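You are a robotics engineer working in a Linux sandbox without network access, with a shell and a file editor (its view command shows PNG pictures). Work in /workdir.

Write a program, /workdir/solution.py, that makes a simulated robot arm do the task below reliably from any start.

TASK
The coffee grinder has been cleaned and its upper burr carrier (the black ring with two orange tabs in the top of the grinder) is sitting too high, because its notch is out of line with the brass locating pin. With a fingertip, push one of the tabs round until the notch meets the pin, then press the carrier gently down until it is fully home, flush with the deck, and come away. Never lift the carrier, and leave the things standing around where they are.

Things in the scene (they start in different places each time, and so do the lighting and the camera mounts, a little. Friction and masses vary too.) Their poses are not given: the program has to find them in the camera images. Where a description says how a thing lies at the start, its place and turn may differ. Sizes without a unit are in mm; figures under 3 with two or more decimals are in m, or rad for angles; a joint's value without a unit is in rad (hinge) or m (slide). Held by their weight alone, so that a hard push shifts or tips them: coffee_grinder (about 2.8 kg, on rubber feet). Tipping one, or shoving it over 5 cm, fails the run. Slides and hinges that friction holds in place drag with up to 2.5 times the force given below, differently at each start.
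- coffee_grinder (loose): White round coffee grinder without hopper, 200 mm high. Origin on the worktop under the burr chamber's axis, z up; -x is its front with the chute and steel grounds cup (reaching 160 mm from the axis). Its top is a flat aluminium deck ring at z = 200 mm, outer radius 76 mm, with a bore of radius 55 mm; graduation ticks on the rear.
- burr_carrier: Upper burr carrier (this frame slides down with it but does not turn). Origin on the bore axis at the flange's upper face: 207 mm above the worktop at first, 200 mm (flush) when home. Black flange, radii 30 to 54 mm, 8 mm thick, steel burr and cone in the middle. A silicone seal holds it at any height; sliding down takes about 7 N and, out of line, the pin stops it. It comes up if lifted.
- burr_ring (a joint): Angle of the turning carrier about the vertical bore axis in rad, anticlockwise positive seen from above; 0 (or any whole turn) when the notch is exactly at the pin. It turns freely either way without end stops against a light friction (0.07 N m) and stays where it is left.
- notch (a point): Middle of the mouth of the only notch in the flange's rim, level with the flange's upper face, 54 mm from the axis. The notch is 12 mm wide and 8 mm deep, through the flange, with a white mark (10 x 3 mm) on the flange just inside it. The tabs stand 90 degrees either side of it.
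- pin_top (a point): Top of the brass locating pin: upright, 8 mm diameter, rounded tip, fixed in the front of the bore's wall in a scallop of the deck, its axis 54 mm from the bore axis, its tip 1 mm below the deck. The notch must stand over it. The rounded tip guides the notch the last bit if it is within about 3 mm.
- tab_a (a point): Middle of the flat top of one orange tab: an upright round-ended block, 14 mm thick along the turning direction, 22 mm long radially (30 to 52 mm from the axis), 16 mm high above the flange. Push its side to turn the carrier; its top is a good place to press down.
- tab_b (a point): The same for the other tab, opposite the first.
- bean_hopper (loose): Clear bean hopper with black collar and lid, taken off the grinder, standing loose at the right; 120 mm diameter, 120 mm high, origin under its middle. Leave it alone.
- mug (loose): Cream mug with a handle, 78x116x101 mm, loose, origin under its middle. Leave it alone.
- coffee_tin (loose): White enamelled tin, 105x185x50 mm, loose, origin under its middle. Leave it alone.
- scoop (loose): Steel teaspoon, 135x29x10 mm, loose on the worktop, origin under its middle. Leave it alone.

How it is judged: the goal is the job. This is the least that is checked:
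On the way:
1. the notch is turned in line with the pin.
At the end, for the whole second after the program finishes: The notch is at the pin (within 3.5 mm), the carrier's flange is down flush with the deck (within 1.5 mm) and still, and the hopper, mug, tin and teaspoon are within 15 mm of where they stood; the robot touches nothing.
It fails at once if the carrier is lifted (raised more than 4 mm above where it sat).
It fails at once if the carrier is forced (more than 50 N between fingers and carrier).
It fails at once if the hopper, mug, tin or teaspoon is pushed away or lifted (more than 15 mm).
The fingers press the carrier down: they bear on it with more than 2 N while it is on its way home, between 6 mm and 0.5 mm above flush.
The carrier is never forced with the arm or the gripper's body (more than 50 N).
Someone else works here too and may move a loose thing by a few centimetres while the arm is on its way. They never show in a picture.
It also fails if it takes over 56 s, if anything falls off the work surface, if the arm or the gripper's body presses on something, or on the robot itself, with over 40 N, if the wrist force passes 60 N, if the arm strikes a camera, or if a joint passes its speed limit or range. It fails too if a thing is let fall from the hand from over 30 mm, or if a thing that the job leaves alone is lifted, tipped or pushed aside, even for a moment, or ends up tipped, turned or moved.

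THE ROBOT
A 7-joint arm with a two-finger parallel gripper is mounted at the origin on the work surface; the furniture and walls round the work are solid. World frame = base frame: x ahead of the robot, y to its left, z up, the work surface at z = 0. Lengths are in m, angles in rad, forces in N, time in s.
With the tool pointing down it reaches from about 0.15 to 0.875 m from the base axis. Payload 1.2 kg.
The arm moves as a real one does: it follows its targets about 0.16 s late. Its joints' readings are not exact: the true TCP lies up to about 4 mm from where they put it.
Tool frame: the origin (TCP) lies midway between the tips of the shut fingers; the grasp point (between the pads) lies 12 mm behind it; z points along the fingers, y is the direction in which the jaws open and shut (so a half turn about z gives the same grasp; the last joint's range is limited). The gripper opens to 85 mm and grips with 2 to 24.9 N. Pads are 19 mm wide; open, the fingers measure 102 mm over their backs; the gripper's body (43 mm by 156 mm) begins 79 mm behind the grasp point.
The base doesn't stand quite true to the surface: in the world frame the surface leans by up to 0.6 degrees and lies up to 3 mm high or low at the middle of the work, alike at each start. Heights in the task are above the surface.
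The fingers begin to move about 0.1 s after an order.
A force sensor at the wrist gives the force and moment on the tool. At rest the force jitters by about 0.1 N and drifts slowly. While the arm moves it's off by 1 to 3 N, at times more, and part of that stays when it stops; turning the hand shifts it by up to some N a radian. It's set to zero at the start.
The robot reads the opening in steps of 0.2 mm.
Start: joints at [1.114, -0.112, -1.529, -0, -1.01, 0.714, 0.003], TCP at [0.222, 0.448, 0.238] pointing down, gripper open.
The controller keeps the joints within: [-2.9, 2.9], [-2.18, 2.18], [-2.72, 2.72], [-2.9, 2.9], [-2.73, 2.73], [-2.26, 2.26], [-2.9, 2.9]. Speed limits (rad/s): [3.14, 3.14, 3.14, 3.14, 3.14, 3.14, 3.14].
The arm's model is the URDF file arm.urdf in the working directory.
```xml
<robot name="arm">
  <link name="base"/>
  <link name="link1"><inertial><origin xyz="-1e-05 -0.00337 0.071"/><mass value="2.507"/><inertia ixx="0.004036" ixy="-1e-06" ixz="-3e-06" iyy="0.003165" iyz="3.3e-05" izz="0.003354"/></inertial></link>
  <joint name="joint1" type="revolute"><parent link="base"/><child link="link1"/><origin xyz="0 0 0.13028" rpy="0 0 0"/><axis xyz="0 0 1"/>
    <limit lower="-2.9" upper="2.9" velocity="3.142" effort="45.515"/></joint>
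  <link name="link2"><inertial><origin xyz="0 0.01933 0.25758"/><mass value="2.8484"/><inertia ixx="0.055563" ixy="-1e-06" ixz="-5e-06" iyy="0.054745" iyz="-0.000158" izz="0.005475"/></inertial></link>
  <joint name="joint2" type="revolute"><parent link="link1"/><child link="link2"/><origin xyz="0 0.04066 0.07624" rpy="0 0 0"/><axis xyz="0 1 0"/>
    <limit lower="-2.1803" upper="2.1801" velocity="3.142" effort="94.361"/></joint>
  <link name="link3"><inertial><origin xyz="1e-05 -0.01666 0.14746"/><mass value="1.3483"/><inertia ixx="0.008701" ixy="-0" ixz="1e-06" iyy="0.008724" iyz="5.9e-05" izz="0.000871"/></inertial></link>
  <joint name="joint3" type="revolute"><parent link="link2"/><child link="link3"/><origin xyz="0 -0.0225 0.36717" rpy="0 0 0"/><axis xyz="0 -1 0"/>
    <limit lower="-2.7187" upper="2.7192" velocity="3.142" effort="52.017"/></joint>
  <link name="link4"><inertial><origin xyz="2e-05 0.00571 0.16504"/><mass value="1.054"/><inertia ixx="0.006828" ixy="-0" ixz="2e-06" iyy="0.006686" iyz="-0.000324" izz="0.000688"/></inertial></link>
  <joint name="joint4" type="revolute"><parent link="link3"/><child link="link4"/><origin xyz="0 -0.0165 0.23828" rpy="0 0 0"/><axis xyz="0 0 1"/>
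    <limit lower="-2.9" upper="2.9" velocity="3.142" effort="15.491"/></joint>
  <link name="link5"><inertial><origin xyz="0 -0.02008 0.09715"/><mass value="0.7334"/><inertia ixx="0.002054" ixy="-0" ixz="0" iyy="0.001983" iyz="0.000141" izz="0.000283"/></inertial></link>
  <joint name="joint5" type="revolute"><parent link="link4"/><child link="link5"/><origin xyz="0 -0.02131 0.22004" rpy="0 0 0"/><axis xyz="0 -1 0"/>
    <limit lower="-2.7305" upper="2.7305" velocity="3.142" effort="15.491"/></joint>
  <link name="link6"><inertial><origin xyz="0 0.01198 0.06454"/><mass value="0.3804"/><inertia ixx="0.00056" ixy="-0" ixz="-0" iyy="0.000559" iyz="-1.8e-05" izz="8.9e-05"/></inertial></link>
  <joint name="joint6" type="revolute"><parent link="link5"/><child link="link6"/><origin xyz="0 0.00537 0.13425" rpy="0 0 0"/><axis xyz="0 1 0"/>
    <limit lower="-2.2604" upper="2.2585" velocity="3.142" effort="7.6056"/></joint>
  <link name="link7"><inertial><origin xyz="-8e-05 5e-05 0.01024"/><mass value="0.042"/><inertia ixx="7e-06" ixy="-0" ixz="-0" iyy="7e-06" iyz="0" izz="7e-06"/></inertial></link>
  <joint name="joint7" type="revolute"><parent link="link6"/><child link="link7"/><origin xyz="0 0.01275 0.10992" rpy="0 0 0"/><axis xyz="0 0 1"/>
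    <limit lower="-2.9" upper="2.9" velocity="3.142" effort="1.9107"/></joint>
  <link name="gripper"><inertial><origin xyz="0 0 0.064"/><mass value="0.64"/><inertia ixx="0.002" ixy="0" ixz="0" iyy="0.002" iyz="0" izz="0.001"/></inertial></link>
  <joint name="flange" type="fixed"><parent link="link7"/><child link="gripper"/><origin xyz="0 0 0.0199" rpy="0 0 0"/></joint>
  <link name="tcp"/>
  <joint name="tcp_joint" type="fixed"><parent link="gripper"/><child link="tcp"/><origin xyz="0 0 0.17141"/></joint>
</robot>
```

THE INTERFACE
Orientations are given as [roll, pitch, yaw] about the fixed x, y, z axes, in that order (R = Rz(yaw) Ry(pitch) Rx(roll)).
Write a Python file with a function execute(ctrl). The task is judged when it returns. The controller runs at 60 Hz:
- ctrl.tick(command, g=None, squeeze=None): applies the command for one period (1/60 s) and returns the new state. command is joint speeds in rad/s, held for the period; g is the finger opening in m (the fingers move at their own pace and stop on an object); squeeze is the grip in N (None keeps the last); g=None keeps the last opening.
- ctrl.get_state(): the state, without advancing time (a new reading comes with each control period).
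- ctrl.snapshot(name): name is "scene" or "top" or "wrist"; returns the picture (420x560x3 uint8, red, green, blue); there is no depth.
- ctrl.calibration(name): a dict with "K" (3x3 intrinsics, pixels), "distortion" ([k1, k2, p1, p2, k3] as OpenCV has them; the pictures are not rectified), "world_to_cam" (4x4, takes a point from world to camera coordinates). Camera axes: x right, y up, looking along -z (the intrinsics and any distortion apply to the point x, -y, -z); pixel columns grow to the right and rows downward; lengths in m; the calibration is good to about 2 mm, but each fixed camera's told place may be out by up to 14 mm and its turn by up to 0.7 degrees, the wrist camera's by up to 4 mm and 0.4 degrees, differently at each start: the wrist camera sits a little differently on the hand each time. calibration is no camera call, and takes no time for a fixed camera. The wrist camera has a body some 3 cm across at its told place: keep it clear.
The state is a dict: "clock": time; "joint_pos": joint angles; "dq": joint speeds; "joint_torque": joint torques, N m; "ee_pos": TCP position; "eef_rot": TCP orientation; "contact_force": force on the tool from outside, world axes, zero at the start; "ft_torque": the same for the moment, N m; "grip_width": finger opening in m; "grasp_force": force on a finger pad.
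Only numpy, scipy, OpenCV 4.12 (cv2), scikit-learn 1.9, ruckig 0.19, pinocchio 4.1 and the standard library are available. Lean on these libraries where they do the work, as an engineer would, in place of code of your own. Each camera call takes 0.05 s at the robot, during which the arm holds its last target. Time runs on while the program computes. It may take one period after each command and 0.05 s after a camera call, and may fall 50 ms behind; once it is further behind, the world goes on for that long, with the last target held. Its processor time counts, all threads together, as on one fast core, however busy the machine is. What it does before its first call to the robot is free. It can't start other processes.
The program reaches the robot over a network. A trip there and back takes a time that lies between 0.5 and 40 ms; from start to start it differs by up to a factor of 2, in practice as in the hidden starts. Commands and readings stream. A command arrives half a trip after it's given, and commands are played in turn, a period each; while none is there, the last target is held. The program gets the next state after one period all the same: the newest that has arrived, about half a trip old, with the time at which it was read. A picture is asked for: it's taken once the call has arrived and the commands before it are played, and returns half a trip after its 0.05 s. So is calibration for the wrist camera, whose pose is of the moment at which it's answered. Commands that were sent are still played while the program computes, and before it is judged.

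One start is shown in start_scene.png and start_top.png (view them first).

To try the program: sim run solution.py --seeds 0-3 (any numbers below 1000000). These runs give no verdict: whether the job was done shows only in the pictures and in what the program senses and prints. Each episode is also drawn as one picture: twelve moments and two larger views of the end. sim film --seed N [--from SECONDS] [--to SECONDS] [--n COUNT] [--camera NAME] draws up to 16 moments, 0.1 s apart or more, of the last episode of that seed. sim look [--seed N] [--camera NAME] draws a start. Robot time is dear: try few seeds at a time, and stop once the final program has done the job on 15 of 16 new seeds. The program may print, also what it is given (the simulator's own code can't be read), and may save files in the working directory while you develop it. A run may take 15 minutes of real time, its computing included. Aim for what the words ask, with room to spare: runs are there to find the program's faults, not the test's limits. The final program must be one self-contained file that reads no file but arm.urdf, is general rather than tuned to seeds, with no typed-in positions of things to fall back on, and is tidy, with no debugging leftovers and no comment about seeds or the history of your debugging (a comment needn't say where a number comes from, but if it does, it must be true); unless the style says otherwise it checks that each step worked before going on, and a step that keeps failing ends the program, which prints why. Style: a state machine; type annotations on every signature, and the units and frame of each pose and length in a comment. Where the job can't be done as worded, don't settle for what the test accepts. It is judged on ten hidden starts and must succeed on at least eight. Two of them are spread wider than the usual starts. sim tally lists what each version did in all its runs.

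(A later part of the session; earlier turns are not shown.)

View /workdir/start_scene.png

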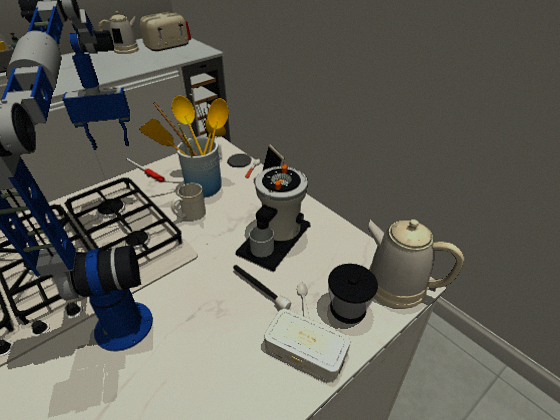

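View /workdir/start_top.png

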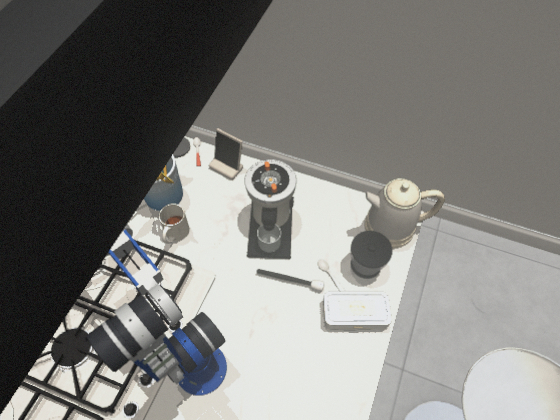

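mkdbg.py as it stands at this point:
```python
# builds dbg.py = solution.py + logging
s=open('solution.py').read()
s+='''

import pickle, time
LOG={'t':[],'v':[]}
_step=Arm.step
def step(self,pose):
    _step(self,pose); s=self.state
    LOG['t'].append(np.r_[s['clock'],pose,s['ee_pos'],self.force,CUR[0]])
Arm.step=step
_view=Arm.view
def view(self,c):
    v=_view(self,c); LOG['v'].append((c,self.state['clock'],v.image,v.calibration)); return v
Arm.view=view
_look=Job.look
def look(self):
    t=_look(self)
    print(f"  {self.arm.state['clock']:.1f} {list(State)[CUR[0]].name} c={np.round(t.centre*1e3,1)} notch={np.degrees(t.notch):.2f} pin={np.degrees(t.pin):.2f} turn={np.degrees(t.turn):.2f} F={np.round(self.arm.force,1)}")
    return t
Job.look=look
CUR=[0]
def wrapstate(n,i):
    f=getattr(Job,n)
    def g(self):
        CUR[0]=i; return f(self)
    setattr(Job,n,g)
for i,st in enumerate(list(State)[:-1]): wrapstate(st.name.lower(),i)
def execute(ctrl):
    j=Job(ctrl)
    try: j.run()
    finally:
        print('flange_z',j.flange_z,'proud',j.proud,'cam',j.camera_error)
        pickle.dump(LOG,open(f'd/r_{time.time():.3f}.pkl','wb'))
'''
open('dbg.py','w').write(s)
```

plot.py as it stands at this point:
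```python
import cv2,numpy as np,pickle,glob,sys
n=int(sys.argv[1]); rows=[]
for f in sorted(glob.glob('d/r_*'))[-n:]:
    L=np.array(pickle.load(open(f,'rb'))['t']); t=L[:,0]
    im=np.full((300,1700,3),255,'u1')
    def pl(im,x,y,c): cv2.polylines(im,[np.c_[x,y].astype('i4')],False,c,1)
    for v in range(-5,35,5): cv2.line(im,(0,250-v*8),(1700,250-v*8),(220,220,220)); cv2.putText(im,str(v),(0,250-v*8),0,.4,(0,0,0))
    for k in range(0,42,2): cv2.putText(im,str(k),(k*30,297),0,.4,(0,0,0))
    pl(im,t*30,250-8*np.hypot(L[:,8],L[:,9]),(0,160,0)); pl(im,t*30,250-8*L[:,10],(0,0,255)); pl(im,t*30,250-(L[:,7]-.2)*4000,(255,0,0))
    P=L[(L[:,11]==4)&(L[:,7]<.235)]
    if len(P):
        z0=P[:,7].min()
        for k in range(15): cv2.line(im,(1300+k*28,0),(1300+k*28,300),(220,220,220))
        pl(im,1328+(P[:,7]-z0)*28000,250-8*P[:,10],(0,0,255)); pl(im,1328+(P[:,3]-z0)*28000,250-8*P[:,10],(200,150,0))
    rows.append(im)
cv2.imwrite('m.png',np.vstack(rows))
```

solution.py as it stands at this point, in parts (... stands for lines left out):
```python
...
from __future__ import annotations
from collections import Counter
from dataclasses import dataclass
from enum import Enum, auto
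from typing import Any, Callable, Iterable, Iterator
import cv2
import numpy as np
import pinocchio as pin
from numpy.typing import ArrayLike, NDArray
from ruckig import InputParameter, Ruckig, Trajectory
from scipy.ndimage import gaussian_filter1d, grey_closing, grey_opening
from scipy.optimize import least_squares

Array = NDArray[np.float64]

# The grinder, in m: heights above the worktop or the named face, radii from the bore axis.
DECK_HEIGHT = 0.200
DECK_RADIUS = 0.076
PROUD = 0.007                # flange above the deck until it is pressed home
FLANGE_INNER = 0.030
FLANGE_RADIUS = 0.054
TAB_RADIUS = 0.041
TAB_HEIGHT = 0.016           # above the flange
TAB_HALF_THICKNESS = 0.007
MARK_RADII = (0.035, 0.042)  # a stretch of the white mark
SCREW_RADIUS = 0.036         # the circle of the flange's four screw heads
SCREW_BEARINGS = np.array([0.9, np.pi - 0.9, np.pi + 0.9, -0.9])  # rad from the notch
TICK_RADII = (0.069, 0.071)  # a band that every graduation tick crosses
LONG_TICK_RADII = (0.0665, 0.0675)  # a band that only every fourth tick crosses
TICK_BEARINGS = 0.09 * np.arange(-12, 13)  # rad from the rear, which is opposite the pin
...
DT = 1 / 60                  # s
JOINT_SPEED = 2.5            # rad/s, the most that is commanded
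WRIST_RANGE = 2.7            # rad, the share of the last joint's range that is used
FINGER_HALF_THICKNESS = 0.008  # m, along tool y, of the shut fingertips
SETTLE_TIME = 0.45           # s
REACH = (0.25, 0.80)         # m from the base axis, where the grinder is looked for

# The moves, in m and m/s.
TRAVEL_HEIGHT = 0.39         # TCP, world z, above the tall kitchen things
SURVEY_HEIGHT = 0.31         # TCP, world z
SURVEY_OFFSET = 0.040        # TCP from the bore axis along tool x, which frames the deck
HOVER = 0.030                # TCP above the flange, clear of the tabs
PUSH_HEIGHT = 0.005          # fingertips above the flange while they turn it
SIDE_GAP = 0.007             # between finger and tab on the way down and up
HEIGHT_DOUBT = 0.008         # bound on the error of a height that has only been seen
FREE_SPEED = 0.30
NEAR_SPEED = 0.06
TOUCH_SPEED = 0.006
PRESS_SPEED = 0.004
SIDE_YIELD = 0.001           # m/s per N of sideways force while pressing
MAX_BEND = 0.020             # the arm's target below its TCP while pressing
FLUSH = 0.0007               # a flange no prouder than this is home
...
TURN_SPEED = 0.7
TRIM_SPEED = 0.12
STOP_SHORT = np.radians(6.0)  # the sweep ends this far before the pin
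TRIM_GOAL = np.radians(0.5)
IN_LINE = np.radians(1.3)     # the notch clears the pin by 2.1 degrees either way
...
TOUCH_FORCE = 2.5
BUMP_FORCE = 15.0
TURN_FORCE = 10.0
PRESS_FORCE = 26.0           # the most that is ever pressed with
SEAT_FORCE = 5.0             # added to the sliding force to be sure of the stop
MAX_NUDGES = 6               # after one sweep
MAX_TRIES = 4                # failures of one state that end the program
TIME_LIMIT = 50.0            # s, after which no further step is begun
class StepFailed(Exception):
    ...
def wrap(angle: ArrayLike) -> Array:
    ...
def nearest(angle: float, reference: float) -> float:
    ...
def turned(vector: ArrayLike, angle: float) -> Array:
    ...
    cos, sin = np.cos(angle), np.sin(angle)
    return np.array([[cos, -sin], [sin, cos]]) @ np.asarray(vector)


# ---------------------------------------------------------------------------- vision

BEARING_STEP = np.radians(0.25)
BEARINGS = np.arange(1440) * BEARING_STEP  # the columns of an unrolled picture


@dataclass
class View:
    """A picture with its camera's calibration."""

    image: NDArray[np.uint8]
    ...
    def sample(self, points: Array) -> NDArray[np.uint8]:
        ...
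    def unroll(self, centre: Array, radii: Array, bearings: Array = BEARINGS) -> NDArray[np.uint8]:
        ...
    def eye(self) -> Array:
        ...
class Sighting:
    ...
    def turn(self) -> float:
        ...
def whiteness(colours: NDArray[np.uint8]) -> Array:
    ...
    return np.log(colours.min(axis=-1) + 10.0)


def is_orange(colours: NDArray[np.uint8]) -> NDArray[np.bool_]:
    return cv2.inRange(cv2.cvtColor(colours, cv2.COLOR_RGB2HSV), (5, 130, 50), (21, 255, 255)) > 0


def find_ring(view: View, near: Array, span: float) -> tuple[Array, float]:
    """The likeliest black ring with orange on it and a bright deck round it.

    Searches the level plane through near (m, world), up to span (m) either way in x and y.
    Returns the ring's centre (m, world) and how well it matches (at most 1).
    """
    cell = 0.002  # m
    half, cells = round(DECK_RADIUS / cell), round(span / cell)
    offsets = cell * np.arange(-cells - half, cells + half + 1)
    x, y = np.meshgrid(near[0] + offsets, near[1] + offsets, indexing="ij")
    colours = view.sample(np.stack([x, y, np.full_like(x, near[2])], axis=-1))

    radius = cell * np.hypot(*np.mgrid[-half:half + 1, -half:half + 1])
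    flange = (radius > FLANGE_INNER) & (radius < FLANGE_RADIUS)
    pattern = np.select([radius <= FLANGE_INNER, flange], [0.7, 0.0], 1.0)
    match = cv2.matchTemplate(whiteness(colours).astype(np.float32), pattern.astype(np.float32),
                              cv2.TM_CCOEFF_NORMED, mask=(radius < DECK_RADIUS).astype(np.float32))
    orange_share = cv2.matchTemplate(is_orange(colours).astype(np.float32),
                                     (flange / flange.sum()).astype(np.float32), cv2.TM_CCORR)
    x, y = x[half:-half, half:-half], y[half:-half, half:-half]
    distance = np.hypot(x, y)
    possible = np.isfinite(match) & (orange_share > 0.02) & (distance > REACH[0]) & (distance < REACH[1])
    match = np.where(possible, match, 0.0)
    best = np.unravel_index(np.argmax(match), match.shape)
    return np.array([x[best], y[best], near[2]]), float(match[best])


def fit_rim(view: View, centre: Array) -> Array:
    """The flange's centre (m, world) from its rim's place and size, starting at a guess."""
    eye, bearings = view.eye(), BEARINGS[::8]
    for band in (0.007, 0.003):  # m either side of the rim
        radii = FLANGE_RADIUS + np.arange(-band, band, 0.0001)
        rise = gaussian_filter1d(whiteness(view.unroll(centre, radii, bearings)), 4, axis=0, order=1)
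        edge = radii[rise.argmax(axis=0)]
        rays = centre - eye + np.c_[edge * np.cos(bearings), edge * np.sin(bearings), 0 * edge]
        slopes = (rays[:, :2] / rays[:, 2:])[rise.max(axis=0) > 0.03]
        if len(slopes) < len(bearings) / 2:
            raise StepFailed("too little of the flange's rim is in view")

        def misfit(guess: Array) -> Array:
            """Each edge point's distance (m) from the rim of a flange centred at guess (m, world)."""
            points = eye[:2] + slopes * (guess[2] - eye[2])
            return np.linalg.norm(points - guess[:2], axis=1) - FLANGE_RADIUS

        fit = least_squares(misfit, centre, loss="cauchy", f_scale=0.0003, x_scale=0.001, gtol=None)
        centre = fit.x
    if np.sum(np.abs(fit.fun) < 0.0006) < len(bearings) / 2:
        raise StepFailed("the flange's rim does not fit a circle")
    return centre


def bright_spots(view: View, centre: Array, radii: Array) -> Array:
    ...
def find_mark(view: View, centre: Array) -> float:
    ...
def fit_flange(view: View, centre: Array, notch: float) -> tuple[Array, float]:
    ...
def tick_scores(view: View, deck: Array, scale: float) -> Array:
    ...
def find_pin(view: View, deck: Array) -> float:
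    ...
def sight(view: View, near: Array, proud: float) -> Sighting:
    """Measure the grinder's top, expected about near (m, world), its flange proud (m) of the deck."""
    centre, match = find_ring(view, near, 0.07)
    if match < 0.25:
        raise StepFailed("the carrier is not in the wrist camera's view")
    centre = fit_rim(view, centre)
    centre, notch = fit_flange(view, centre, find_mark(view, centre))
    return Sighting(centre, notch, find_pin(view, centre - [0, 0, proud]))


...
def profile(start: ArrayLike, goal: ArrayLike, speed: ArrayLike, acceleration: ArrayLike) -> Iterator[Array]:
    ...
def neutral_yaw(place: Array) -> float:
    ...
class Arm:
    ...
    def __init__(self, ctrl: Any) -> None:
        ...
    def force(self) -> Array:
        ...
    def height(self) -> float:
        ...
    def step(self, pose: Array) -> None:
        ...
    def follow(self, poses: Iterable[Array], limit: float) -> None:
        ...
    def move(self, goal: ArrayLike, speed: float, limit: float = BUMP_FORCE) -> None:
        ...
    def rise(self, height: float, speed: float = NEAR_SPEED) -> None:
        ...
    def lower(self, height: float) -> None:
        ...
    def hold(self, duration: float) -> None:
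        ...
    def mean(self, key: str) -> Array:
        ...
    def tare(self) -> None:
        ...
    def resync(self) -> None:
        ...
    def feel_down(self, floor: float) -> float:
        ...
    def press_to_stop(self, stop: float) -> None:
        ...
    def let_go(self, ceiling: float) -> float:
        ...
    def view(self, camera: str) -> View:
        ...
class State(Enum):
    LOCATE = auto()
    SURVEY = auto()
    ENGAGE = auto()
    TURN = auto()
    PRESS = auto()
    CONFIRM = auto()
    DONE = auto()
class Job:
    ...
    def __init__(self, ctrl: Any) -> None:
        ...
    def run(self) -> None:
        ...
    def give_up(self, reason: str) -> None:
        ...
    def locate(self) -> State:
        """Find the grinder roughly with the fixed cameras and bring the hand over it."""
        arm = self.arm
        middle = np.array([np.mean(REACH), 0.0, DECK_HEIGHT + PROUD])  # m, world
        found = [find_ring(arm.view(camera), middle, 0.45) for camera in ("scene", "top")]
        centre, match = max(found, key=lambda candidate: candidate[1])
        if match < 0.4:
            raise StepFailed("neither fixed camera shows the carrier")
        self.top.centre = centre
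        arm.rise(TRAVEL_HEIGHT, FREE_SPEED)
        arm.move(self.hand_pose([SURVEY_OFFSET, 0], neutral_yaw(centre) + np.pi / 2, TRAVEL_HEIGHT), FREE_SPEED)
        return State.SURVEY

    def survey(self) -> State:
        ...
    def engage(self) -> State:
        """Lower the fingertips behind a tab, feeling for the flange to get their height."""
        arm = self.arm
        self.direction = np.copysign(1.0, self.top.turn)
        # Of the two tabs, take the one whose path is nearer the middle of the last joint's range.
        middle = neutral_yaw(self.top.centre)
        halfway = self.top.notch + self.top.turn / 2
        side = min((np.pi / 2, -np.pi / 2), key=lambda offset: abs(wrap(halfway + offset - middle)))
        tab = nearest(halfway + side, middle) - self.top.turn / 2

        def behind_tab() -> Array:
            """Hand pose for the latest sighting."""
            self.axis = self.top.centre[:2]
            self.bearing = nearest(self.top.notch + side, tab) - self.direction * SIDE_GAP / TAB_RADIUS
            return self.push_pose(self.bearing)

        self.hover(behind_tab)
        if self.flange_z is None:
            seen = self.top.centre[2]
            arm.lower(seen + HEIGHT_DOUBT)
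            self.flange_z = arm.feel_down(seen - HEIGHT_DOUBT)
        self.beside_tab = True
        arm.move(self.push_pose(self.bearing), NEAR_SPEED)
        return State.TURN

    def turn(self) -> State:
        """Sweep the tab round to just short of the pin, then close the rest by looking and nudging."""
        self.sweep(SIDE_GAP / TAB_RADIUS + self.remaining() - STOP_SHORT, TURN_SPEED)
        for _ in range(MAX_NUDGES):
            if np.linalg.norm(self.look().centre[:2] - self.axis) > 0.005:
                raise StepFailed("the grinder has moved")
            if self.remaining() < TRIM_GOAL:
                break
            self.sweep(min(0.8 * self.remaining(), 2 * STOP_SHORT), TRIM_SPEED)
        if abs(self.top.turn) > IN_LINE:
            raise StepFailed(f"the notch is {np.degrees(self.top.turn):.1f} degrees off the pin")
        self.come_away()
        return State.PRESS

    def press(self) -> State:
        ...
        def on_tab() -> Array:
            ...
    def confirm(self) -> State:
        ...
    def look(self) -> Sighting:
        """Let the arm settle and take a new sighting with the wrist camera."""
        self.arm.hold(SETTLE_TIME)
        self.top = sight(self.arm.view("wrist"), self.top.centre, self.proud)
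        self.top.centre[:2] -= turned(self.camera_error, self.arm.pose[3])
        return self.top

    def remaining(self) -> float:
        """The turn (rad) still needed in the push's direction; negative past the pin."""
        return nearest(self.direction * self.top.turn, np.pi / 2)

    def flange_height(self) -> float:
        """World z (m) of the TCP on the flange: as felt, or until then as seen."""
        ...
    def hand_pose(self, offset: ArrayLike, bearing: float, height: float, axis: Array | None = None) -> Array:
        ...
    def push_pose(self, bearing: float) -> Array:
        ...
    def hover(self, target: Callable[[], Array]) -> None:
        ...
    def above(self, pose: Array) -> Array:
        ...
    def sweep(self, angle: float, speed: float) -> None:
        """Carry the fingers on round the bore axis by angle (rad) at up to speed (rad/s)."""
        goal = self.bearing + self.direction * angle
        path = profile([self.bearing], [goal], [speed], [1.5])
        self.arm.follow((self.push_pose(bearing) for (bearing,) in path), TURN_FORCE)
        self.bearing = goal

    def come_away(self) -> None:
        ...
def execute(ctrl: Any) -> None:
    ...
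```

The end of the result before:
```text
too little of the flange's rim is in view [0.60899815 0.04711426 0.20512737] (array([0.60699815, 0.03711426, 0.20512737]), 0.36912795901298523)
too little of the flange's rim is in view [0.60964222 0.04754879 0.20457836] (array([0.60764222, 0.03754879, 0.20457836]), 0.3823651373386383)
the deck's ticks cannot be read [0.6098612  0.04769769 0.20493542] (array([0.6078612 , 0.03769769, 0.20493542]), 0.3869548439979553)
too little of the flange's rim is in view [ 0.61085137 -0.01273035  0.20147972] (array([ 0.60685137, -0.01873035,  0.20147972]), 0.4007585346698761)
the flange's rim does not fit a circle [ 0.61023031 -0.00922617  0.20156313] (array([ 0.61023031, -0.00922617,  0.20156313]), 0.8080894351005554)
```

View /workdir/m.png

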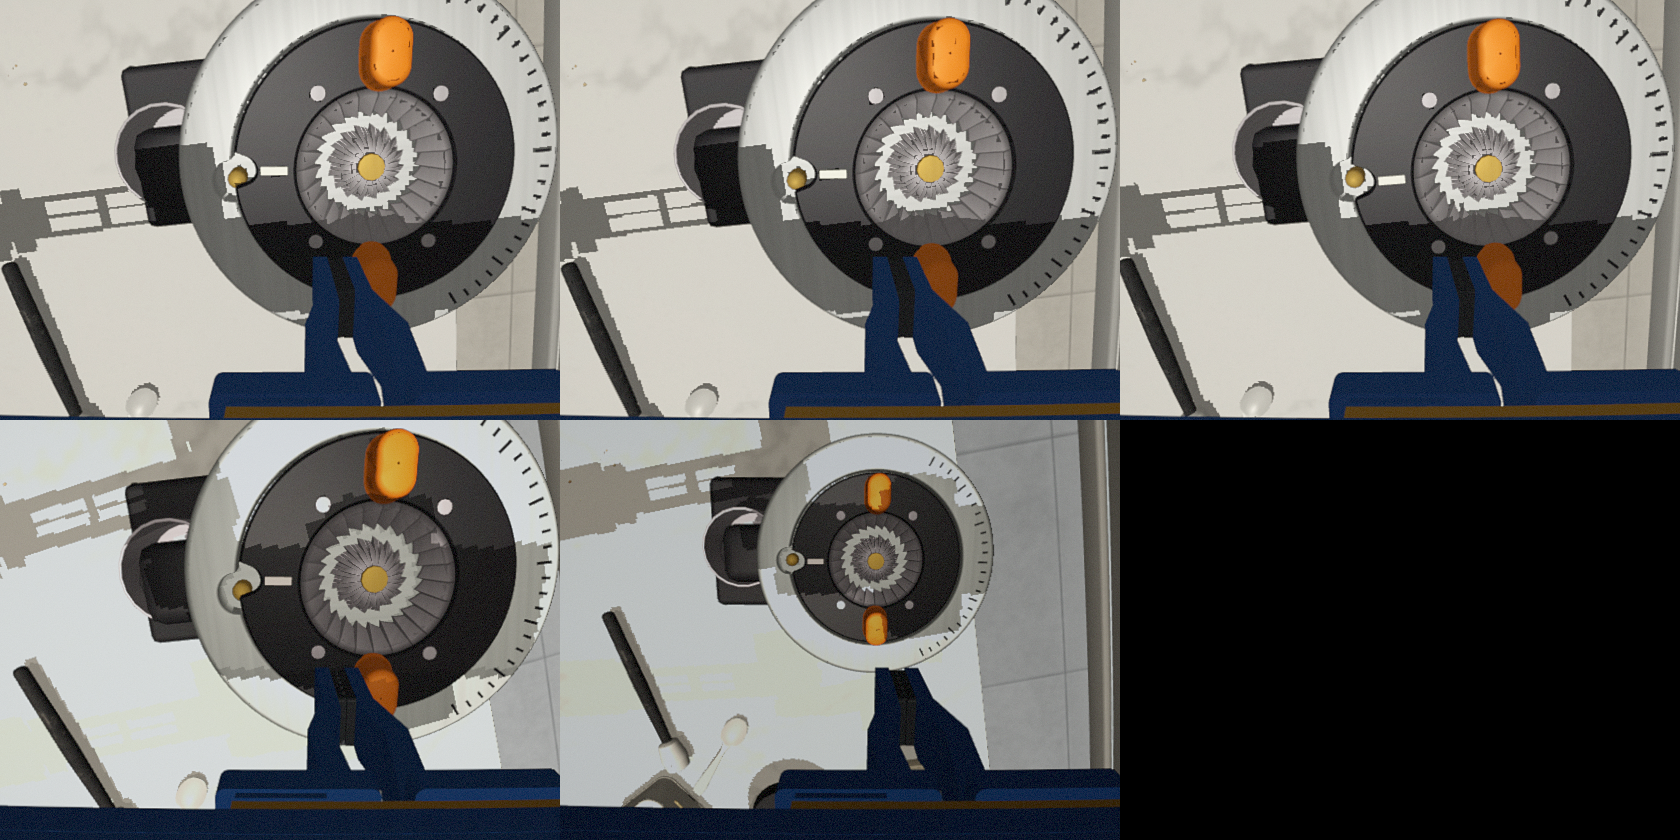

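```bash
cd /workdir; python - <<'E'
s=open('solution.py').read()
a=s.index("    cell = 0.002  # m"); b=s.index("def fit_rim")
s=s[:a]+'''    cell = 0.002  # m
    half, cells = round(FLANGE_RADIUS / cell) + 2, round(span / cell)
    offsets = cell * np.arange(-cells - half, cells + half + 1)
    x, y = np.meshgrid(near[0] + offsets, near[1] + offsets, indexing="ij")
    colours = view.sample(np.stack([x, y, np.full_like(x, near[2])], axis=-1))
    # Only the direction of an edge counts, so that light and shade matter little.
    slope = np.dstack(np.gradient(cv2.GaussianBlur(whiteness(colours), (0, 0), 1.0)))
    edges = slope / (np.linalg.norm(slope, axis=-1, keepdims=True) + 0.05)

    outward = cell * np.dstack(np.mgrid[-half:half + 1, -half:half + 1])
    radius = np.linalg.norm(outward, axis=-1, keepdims=True)
    rim = np.exp(-0.5 * ((radius - FLANGE_RADIUS) / cell) ** 2)
    flange = (radius > FLANGE_INNER) & (radius < FLANGE_RADIUS)
    match = correlate(edges, outward / FLANGE_RADIUS * rim / rim.sum())
    orange_share = correlate(is_orange(colours), flange / flange.sum())

    x, y = x[half:-half, half:-half], y[half:-half, half:-half]
    distance = np.hypot(x, y)
    match *= (orange_share > 0.02) & (distance > REACH[0]) & (distance < REACH[1])
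    best = np.unravel_index(np.argmax(match), match.shape)
    return np.array([x[best], y[best], near[2]]), float(match[best])


'''+s[b:]
s=s.replace('''def find_ring(''','''def correlate(image: NDArray[Any], kernel: Array) -> NDArray[np.float32]:
    return cv2.matchTemplate(image.astype(np.float32), kernel.astype(np.float32), cv2.TM_CCORR)


def find_ring(''')
s=s.replace("DECK_RADIUS = 0.076\n","")
s=s.replace("np.abs(fit.fun) < 0.0006) < len(bearings) / 2","np.abs(fit.fun) < 0.0012) < len(bearings) / 2")
open('solution.py','w').write(s)
E
cat > an7.py <<'E'
import cv2,numpy as np,pickle,glob,time,sys,collections
from solution import *
import solution as S
rng=np.random.default_rng(0)
last=[None]; _c=S.correlate
def cc(i,k):
    r=_c(i,k)
    last.append(r); return r
S.correlate=cc
def ring(v,c,s):
    p,m=find_ring(v,c,s); M=last[-2]; del last[:]
    y,x=np.unravel_index(M.argmax(),M.shape); M=M.copy(); M[max(0,y-6):y+7,max(0,x-6):x+7]=0
    return p,m,M.max()
def aug(im):
    f=im.astype('f4'); Y,X=np.mgrid[:420,:560]
    for k in range(2):
        a=rng.uniform(0,6.3); m=(X-rng.uniform(200,400))*np.cos(a)+(Y-rng.uniform(80,250))*np.sin(a)>0
        if k: m&=(X-rng.uniform(200,400))*np.sin(a)-(Y-rng.uniform(80,250))*np.cos(a)>0
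        f[m]*=rng.uniform(.6,1)
    f*=rng.uniform(.6,1.4)*rng.uniform(.9,1.1,3); f+=rng.normal(0,3,f.shape)
    return np.clip(f,0,255).astype('u1')
fx=[];wr=[];err=[];fails=collections.Counter();n=0
for f in sorted(glob.glob('d/r_*')):
    V=pickle.load(open(f,'rb'))['v']
    r=[ring(View(*V[k][2:]),np.array([.525,0,.207]),.45) for k in (0,1)]; c0=r[1][0]
    fx.append([r[0][1],r[0][2],r[1][1],r[1][2],np.linalg.norm(r[0][0]-r[1][0])])
    W=[x for x in V if x[0]=='wrist']
    for x in W:
        v=View(*x[2:]); pr=0 if (x is W[-1] and v.eye()[2]>.44) else .007
        p,m,m2=ring(v,c0,.07); wr.append([m,m2])
        try: s=sight(v,c0,pr); c0=s.centre
        except StepFailed as e: print(f,x[1],e); continue
        for k in range(int(sys.argv[1])):
            n+=1
            try:
                t=sight(View(aug(x[2]),x[3]),c0+rng.uniform(-1,1,3)*[.04,.04,.007],pr); err.append([np.degrees(wrap(t.turn-s.turn)),1e3*np.linalg.norm((t.centre-s.centre)[:2]),pr])
            except StepFailed as e: fails[str(e),pr]+=1
        del last[:]
np.set_printoptions(precision=2,suppress=True)
print(np.array(fx)); wr=np.array(wr); print('wrist match min',wr[:,0].min(),'rival max',wr[:,1].max())
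print(n,fails); e=np.abs(np.array(err)); print(np.percentile(e[:,:2],[50,99,100],axis=0))
E
python an7.py 10
```

```text
[[0.66 0.47 0.83 0.44 0.01]
 [0.76 0.48 0.83 0.47 0.02]
 [0.8  0.56 0.83 0.56 0.01]
 [0.72 0.47 0.81 0.42 0.02]
 [0.77 0.58 0.82 0.49 0.01]
 [0.83 0.62 0.83 0.55 0.  ]]
wrist match min 0.6460535526275635 rival max 0.3352210223674774
600 Counter({("the notch's white mark is not in view", 0.007): 3, ("too little of the flange's rim is in view", 0.007): 3})
[[0.01 0.01]
 [0.23 0.46]
 [0.39 0.57]]
/workdir/solution.py:203: RuntimeWarning: divide by zero encountered in divide
  slopes = (rays[:, :2] / rays[:, 2:])[rise.max(axis=0) > 0.03]
```

```bash
cd /workdir; python - <<'E'
s=open('solution.py').read()
s=s.replace('''        fit = least_squares(misfit, centre, loss="cauchy", f_scale=0.0003, x_scale=0.001, gtol=None)''','''        fit = least_squares(misfit, centre, bounds=bounds, loss="cauchy", f_scale=0.0003, x_scale=0.001, gtol=None)''')
s=s.replace('''    eye, bearings = view.eye(), BEARINGS[::8]
''','''    eye, bearings = view.eye(), BEARINGS[::8]
    bounds = (centre - 0.02, centre + 0.02)
''')
s=s.replace("if match < 0.25:","if match < RING_MATCH:").replace("if match < 0.4:","if match < RING_MATCH:")
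s=s.replace("BEARINGS = np.arange(1440) * BEARING_STEP  # the columns of an unrolled picture\n","BEARINGS = np.arange(1440) * BEARING_STEP  # rad, the columns of an unrolled picture\nRING_MATCH = 0.45                          # the least match that is taken for the carrier\n")
s=s.replace('''        self.hover(behind_tab)
''','''        self.hover(behind_tab)
        if abs(self.top.turn) < IN_LINE:
            return State.PRESS
''')
s=s.replace("arm.move(self.push_pose(self.bearing), NEAR_SPEED)\n","arm.move(self.push_pose(self.bearing), NEAR_SPEED / 2)\n        self.look_in_place()\n")
s=s.replace('''        self.sweep(SIDE_GAP / TAB_RADIUS + self.remaining() - STOP_SHORT, TURN_SPEED)
        for _ in range(MAX_NUDGES):
            if np.linalg.norm(self.look().centre[:2] - self.axis) > 0.005:
                raise StepFailed("the grinder has moved")
            if self.remaining() < TRIM_GOAL:
                break
            self.sweep(min(0.8 * self.remaining(), 2 * STOP_SHORT), TRIM_SPEED)
''','''        self.sweep(SIDE_GAP / TAB_RADIUS + max(self.remaining() - STOP_SHORT, -IN_LINE), TURN_SPEED)
        for _ in range(MAX_NUDGES):
            if self.remaining() < TRIM_GOAL:
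                break
            self.sweep(min(0.75 * self.remaining(), 2 * STOP_SHORT), TRIM_SPEED)
''')
s=s.replace('''        """Carry the fingers on round the bore axis by angle (rad) at up to speed (rad/s)."""''','''        """Carry the fingers on round the bore axis by angle (rad) at up to speed (rad/s), and look."""''')
s=s.replace('''        self.bearing = goal
''','''        self.bearing = goal
        self.look_in_place()
''')
s=s.replace('''    def remaining(''','''    def look_in_place(self) -> None:
        """Take a new sighting, which must show the grinder where the push was planned."""
        if np.linalg.norm(self.look().centre[:2] - self.axis) > 0.005:
            raise StepFailed("the grinder has moved")

    def remaining(''')
s=s.replace("PUSH_HEIGHT = 0.005 ","PUSH_HEIGHT = 0.006 ")
open('solution.py','w').write(s)
E
python an7.py 10 | tail -5; python mkdbg.py; sim run dbg.py --seeds 3,5,6,7,8,9; python plot.py 6
```

View /workdir/m.png

```text
wrist match min 0.6464089155197144 rival max 0.3345334231853485
600 Counter({("the notch's white mark is not in view", 0.007): 3})
[[0.01 0.02]
 [0.23 0.46]
 [0.39 0.59]]
seed 3: ran (33.18 s, 0.15 s of it while the program computed)
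  peaks (forces smoothed over 0.04 s; joint_speed as a share of its limit): {'wrist_N': 12.52, 'joint_speed': 0.63}; upsets: ['coffee_grinder was moved 25 mm at 8.1 s']
  printed:
      4.7 SURVEY c=[621.4  26.1 205.6] notch=81.90 pin=179.50 turn=97.60 F=[-0.4  0.1 -0.2]
      7.5 SURVEY c=[621.8  26.8 205.6] notch=81.95 pin=179.50 turn=97.55 F=[-0.3 -0.5 -0.5]
      9.3 ENGAGE c=[609.3  47.6 205.2] notch=82.62 pin=179.25 turn=96.63 F=[-0.3 -0.3 -0.2]
      10.4 ENGAGE c=[609.3  46.8 205.1] notch=82.02 pin=179.50 turn=97.48 F=[-0.3 -0.2 -0.5]
      14.6 ENGAGE c=[609.4  47.2 205.5] notch=82.03 pin=179.50 turn=97.47 F=[-0.2 -0.1  0. ]
      18.3 TURN c=[610.2  47.9 204.9] notch=173.82 pin=179.50 turn=5.68 F=[-1.5  1.3  1.9]
      19.7 TURN c=[610.1  48.  205. ] notch=178.75 pin=179.50 turn=0.75 F=[-2.   1.1  1.8]
      20.6 TURN c=[610.1  48.1 205. ] notch=179.27 pin=179.50 turn=0.23 F=[-2.3  1.1  1.7]
      22.6 PRESS c=[609.4  48.  205.3] notch=179.33 pin=179.50 turn=0.17 F=[0.  0.2 0.4]
      31.8 CONFIRM c=[608.8  48.4 202.6] notch=179.30 pin=179.50 turn=0.20 F=[-0.1 -0.3 -0.2]
    Done: the carrier is home with its notch at the pin.
    flange_z 0.197111472915522 proud -1.681977401813469e-05 cam [ 0.00034055 -0.0001864 ]
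seed 5: ran (30.33 s, 0.16 s of it while the program computed)
  peaks (forces smoothed over 0.04 s; joint_speed as a share of its limit): {'wrist_N': 12.24, 'joint_speed': 0.63}
  printed:
      4.9 SURVEY c=[609.4  -8.9 202.1] notch=108.92 pin=169.25 turn=60.33 F=[-0.1 -0.2 -0.1]
      7.6 SURVEY c=[606.6 -14.1 202.9] notch=108.89 pin=169.50 turn=60.61 F=[ 0.2 -0.8 -0.3]
      9.7 ENGAGE c=[608.1 -11.9 201.5] notch=108.99 pin=169.50 turn=60.51 F=[ 0.8 -0.   0.1]
      13.4 ENGAGE c=[608.3 -11.7 201.7] notch=109.01 pin=169.50 turn=60.49 F=[-0.1 -0.3 -0. ]
      16.2 TURN c=[608.8 -11.7 201.3] notch=163.08 pin=169.50 turn=6.42 F=[-2.5  2.2 -1.4]
      17.7 TURN c=[608.7 -11.7 201.4] notch=168.56 pin=169.50 turn=0.94 F=[-2.7  3.1 -1.4]
      18.6 TURN c=[608.7 -11.6 201.3] notch=169.31 pin=169.50 turn=0.19 F=[-2.7  3.  -1.3]
      20.6 PRESS c=[608.5 -11.6 201.5] notch=169.32 pin=169.50 turn=0.18 F=[-0.3  0.1  0.1]
      29.0 CONFIRM c=[607.6 -10.6 203. ] notch=169.28 pin=169.50 turn=0.22 F=[-0.3  0.1 -0.1]
    Done: the carrier is home with its notch at the pin.
    flange_z 0.19650739146049673 proud -4.805423224283397e-05 cam [-0.0026214   0.00127157]
seed 6: ran (30.86 s, 0.13 s of it while the program computed)
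  peaks (forces smoothed over 0.04 s; joint_speed as a share of its limit): {'wrist_N': 12.34, 'joint_speed': 0.63}
  printed:
      4.6 SURVEY c=[478.2  58.7 207.1] notch=95.50 pin=164.75 turn=69.25 F=[-0.3 -0.2  0.2]
      7.3 SURVEY c=[476.   59.6 207.7] notch=95.56 pin=165.00 turn=69.44 F=[-0.4 -0.5  0.3]
      9.2 ENGAGE c=[477.3  58.6 206.5] notch=95.59 pin=165.00 turn=69.41 F=[ 0.1 -0.5 -0. ]
      13.6 ENGAGE c=[477.6  58.8 206.8] notch=95.63 pin=165.00 turn=69.37 F=[ 0.3 -0.2 -0.4]
      16.6 TURN c=[478.2  59.1 206.2] notch=159.12 pin=165.00 turn=5.88 F=[-2.4  3.9  2.2]
      18.0 TURN c=[478.1  59.2 206.4] notch=164.14 pin=165.00 turn=0.86 F=[-3.1  3.9  1.8]
      18.9 TURN c=[478.1  59.2 206.3] notch=164.77 pin=165.00 turn=0.23 F=[-3.3  3.7  1.4]
      20.9 PRESS c=[477.5  59.3 206.6] notch=164.82 pin=165.00 turn=0.18 F=[ 0.1  0.5 -0.2]
      29.5 CONFIRM c=[476.9  59.6 202.9] notch=164.78 pin=165.00 turn=0.22 F=[ 0.1 -0.4 -0. ]
    Done: the carrier is home with its notch at the pin.
    flange_z 0.19725316700337664 proud -1.1436768122602067e-06 cam [0.00056515 0.00100783]
seed 7: ran (32.88 s, 0.12 s of it while the program computed)
  peaks (forces smoothed over 0.04 s; joint_speed as a share of its limit): {'wrist_N': 12.38, 'joint_speed': 0.63}
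  printed:
      4.6 SURVEY c=[555.7  50.6 205.2] notch=-70.85 pin=169.75 turn=-119.40 F=[-0.2  0.2  0.1]
      7.3 SURVEY c=[557.4  52.6 205.9] notch=-70.73 pin=169.75 turn=-119.52 F=[-0.2 -0.2  0.2]
      9.6 ENGAGE c=[556.6  53.4 204.6] notch=-70.65 pin=170.00 turn=-119.35 F=[-0.1  0.3 -0.1]
      13.7 ENGAGE c=[557.   52.3 204.7] notch=-70.77 pin=169.75 turn=-119.48 F=[-0.2 -0.4 -0.2]
      18.0 TURN c=[557.6  52.1 204.7] notch=176.88 pin=169.75 turn=-7.13 F=[-3.1 -2.1  1.7]
      19.5 TURN c=[557.5  51.7 204.9] notch=171.97 pin=169.75 turn=-2.22 F=[-3.3 -2.  -1.8]
      20.5 TURN c=[557.5  51.7 204.9] notch=170.30 pin=169.75 turn=-0.55 F=[-3.2 -1.6 -1.5]
      21.4 TURN c=[557.5  51.6 204.9] notch=170.02 pin=169.75 turn=-0.27 F=[-3.4 -1.1 -0.9]
      23.4 PRESS c=[557.1  51.4 205.3] notch=170.06 pin=169.75 turn=-0.31 F=[-0.6 -0.2 -0.2]
      31.5 CONFIRM c=[556.9  51.2 202.2] notch=169.99 pin=169.75 turn=-0.24 F=[0.2 0.2 0. ]
    Done: the carrier is home with its notch at the pin.
    flange_z 0.19801341006104745 proud 3.523319184935928e-05 cam [ 0.00089004 -0.00091419]
seed 8: ran (30.52 s, 0.13 s of it while the program computed)
  peaks (forces smoothed over 0.04 s; joint_speed as a share of its limit): {'wrist_N': 12.18, 'joint_speed': 0.63}
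  printed:
      4.6 SURVEY c=[565.7  53.  205.3] notch=123.67 pin=-168.00 turn=68.33 F=[0.4 0.3 0.2]
      7.4 SURVEY c=[566.5  56.1 204.9] notch=123.63 pin=-168.25 turn=68.12 F=[ 0.2  0.7 -0.2]
      9.6 ENGAGE c=[566.5  54.6 204.6] notch=123.72 pin=-168.00 turn=68.28 F=[-0.5  1.  -0.1]
      13.7 ENGAGE c=[566.7  54.9 204.8] notch=123.74 pin=-168.00 turn=68.26 F=[-0.1  0.3 -0. ]
      16.6 TURN c=[566.7  54.7 204.6] notch=-173.90 pin=-168.00 turn=5.90 F=[-2.8  0.4 -1.2]
      18.0 TURN c=[566.6  54.7 204.7] notch=-168.65 pin=-168.00 turn=0.65 F=[-3.2  1.  -1.4]
      18.9 TURN c=[566.6  54.7 204.7] notch=-168.21 pin=-168.00 turn=0.21 F=[-3.1  1.4 -1.5]
      20.9 PRESS c=[566.2  54.7 204.9] notch=-168.18 pin=-168.00 turn=0.18 F=[ 0.   0.1 -0.1]
      29.1 CONFIRM c=[565.9  55.1 202.5] notch=-168.15 pin=-168.25 turn=-0.10 F=[ 0.1  0.1 -0.2]
    Done: the carrier is home with its notch at the pin.
    flange_z 0.19724528807924702 proud 4.449984836257196e-05 cam [ 0.00149229 -0.00050941]
seed 9: ran (32.32 s, 0.06 s of it while the program computed)
  peaks (forces smoothed over 0.04 s; joint_speed as a share of its limit): {'wrist_N': 12.07, 'joint_speed': 0.63}
  printed:
      4.8 SURVEY c=[565.2 -35.8 206.2] notch=-66.14 pin=-175.75 turn=-109.61 F=[-0.1 -0.1 -0.1]
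      7.6 SURVEY c=[561.6 -36.3 206.9] notch=-66.13 pin=-175.75 turn=-109.62 F=[-0.6 -0.1 -0.3]
      9.9 ENGAGE c=[563.3 -34.7 204.6] notch=-65.96 pin=-175.50 turn=-109.54 F=[-0.1 -0.5  0.1]
      14.3 ENGAGE c=[563.2 -36.1 204.5] notch=-66.09 pin=-175.50 turn=-109.41 F=[-0.   0.3 -0.5]
      18.3 TURN c=[564.1 -34.9 204.5] notch=-168.08 pin=-175.75 turn=-7.67 F=[-3.8 -1.7  3.7]
      19.9 TURN c=[564.1 -35.  204.7] notch=-173.66 pin=-175.75 turn=-2.09 F=[-3.5 -2.9 -1.4]
      20.9 TURN c=[564.1 -35.1 204.6] notch=-175.37 pin=-175.75 turn=-0.38 F=[-3.8 -2.2 -2.4]
      22.9 PRESS c=[563.7 -35.5 205.3] notch=-175.34 pin=-175.75 turn=-0.41 F=[-0.6  0.2 -0.3]
      30.9 CONFIRM c=[564.  -36.8 206.6] notch=-175.37 pin=-175.75 turn=-0.38 F=[0.2 0.3 0. ]
    Done: the carrier is home with its notch at the pin.
    flange_z 0.19701362100343928 proud 1.3215905971469301e-05 cam [-0.0003704   0.00180549]
seed 3 drawn, picture: /workdir/pics/film_22_3.png
seed 5 drawn, picture: /workdir/pics/film_22_5.png
seed 6 drawn, picture: /workdir/pics/film_22_6.png
seed 7 drawn, picture: /workdir/pics/film_22_7.png
seed 8 drawn, picture: /workdir/pics/film_22_8.png
seed 9 drawn, picture: /workdir/pics/film_22_9.png
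6 run
```

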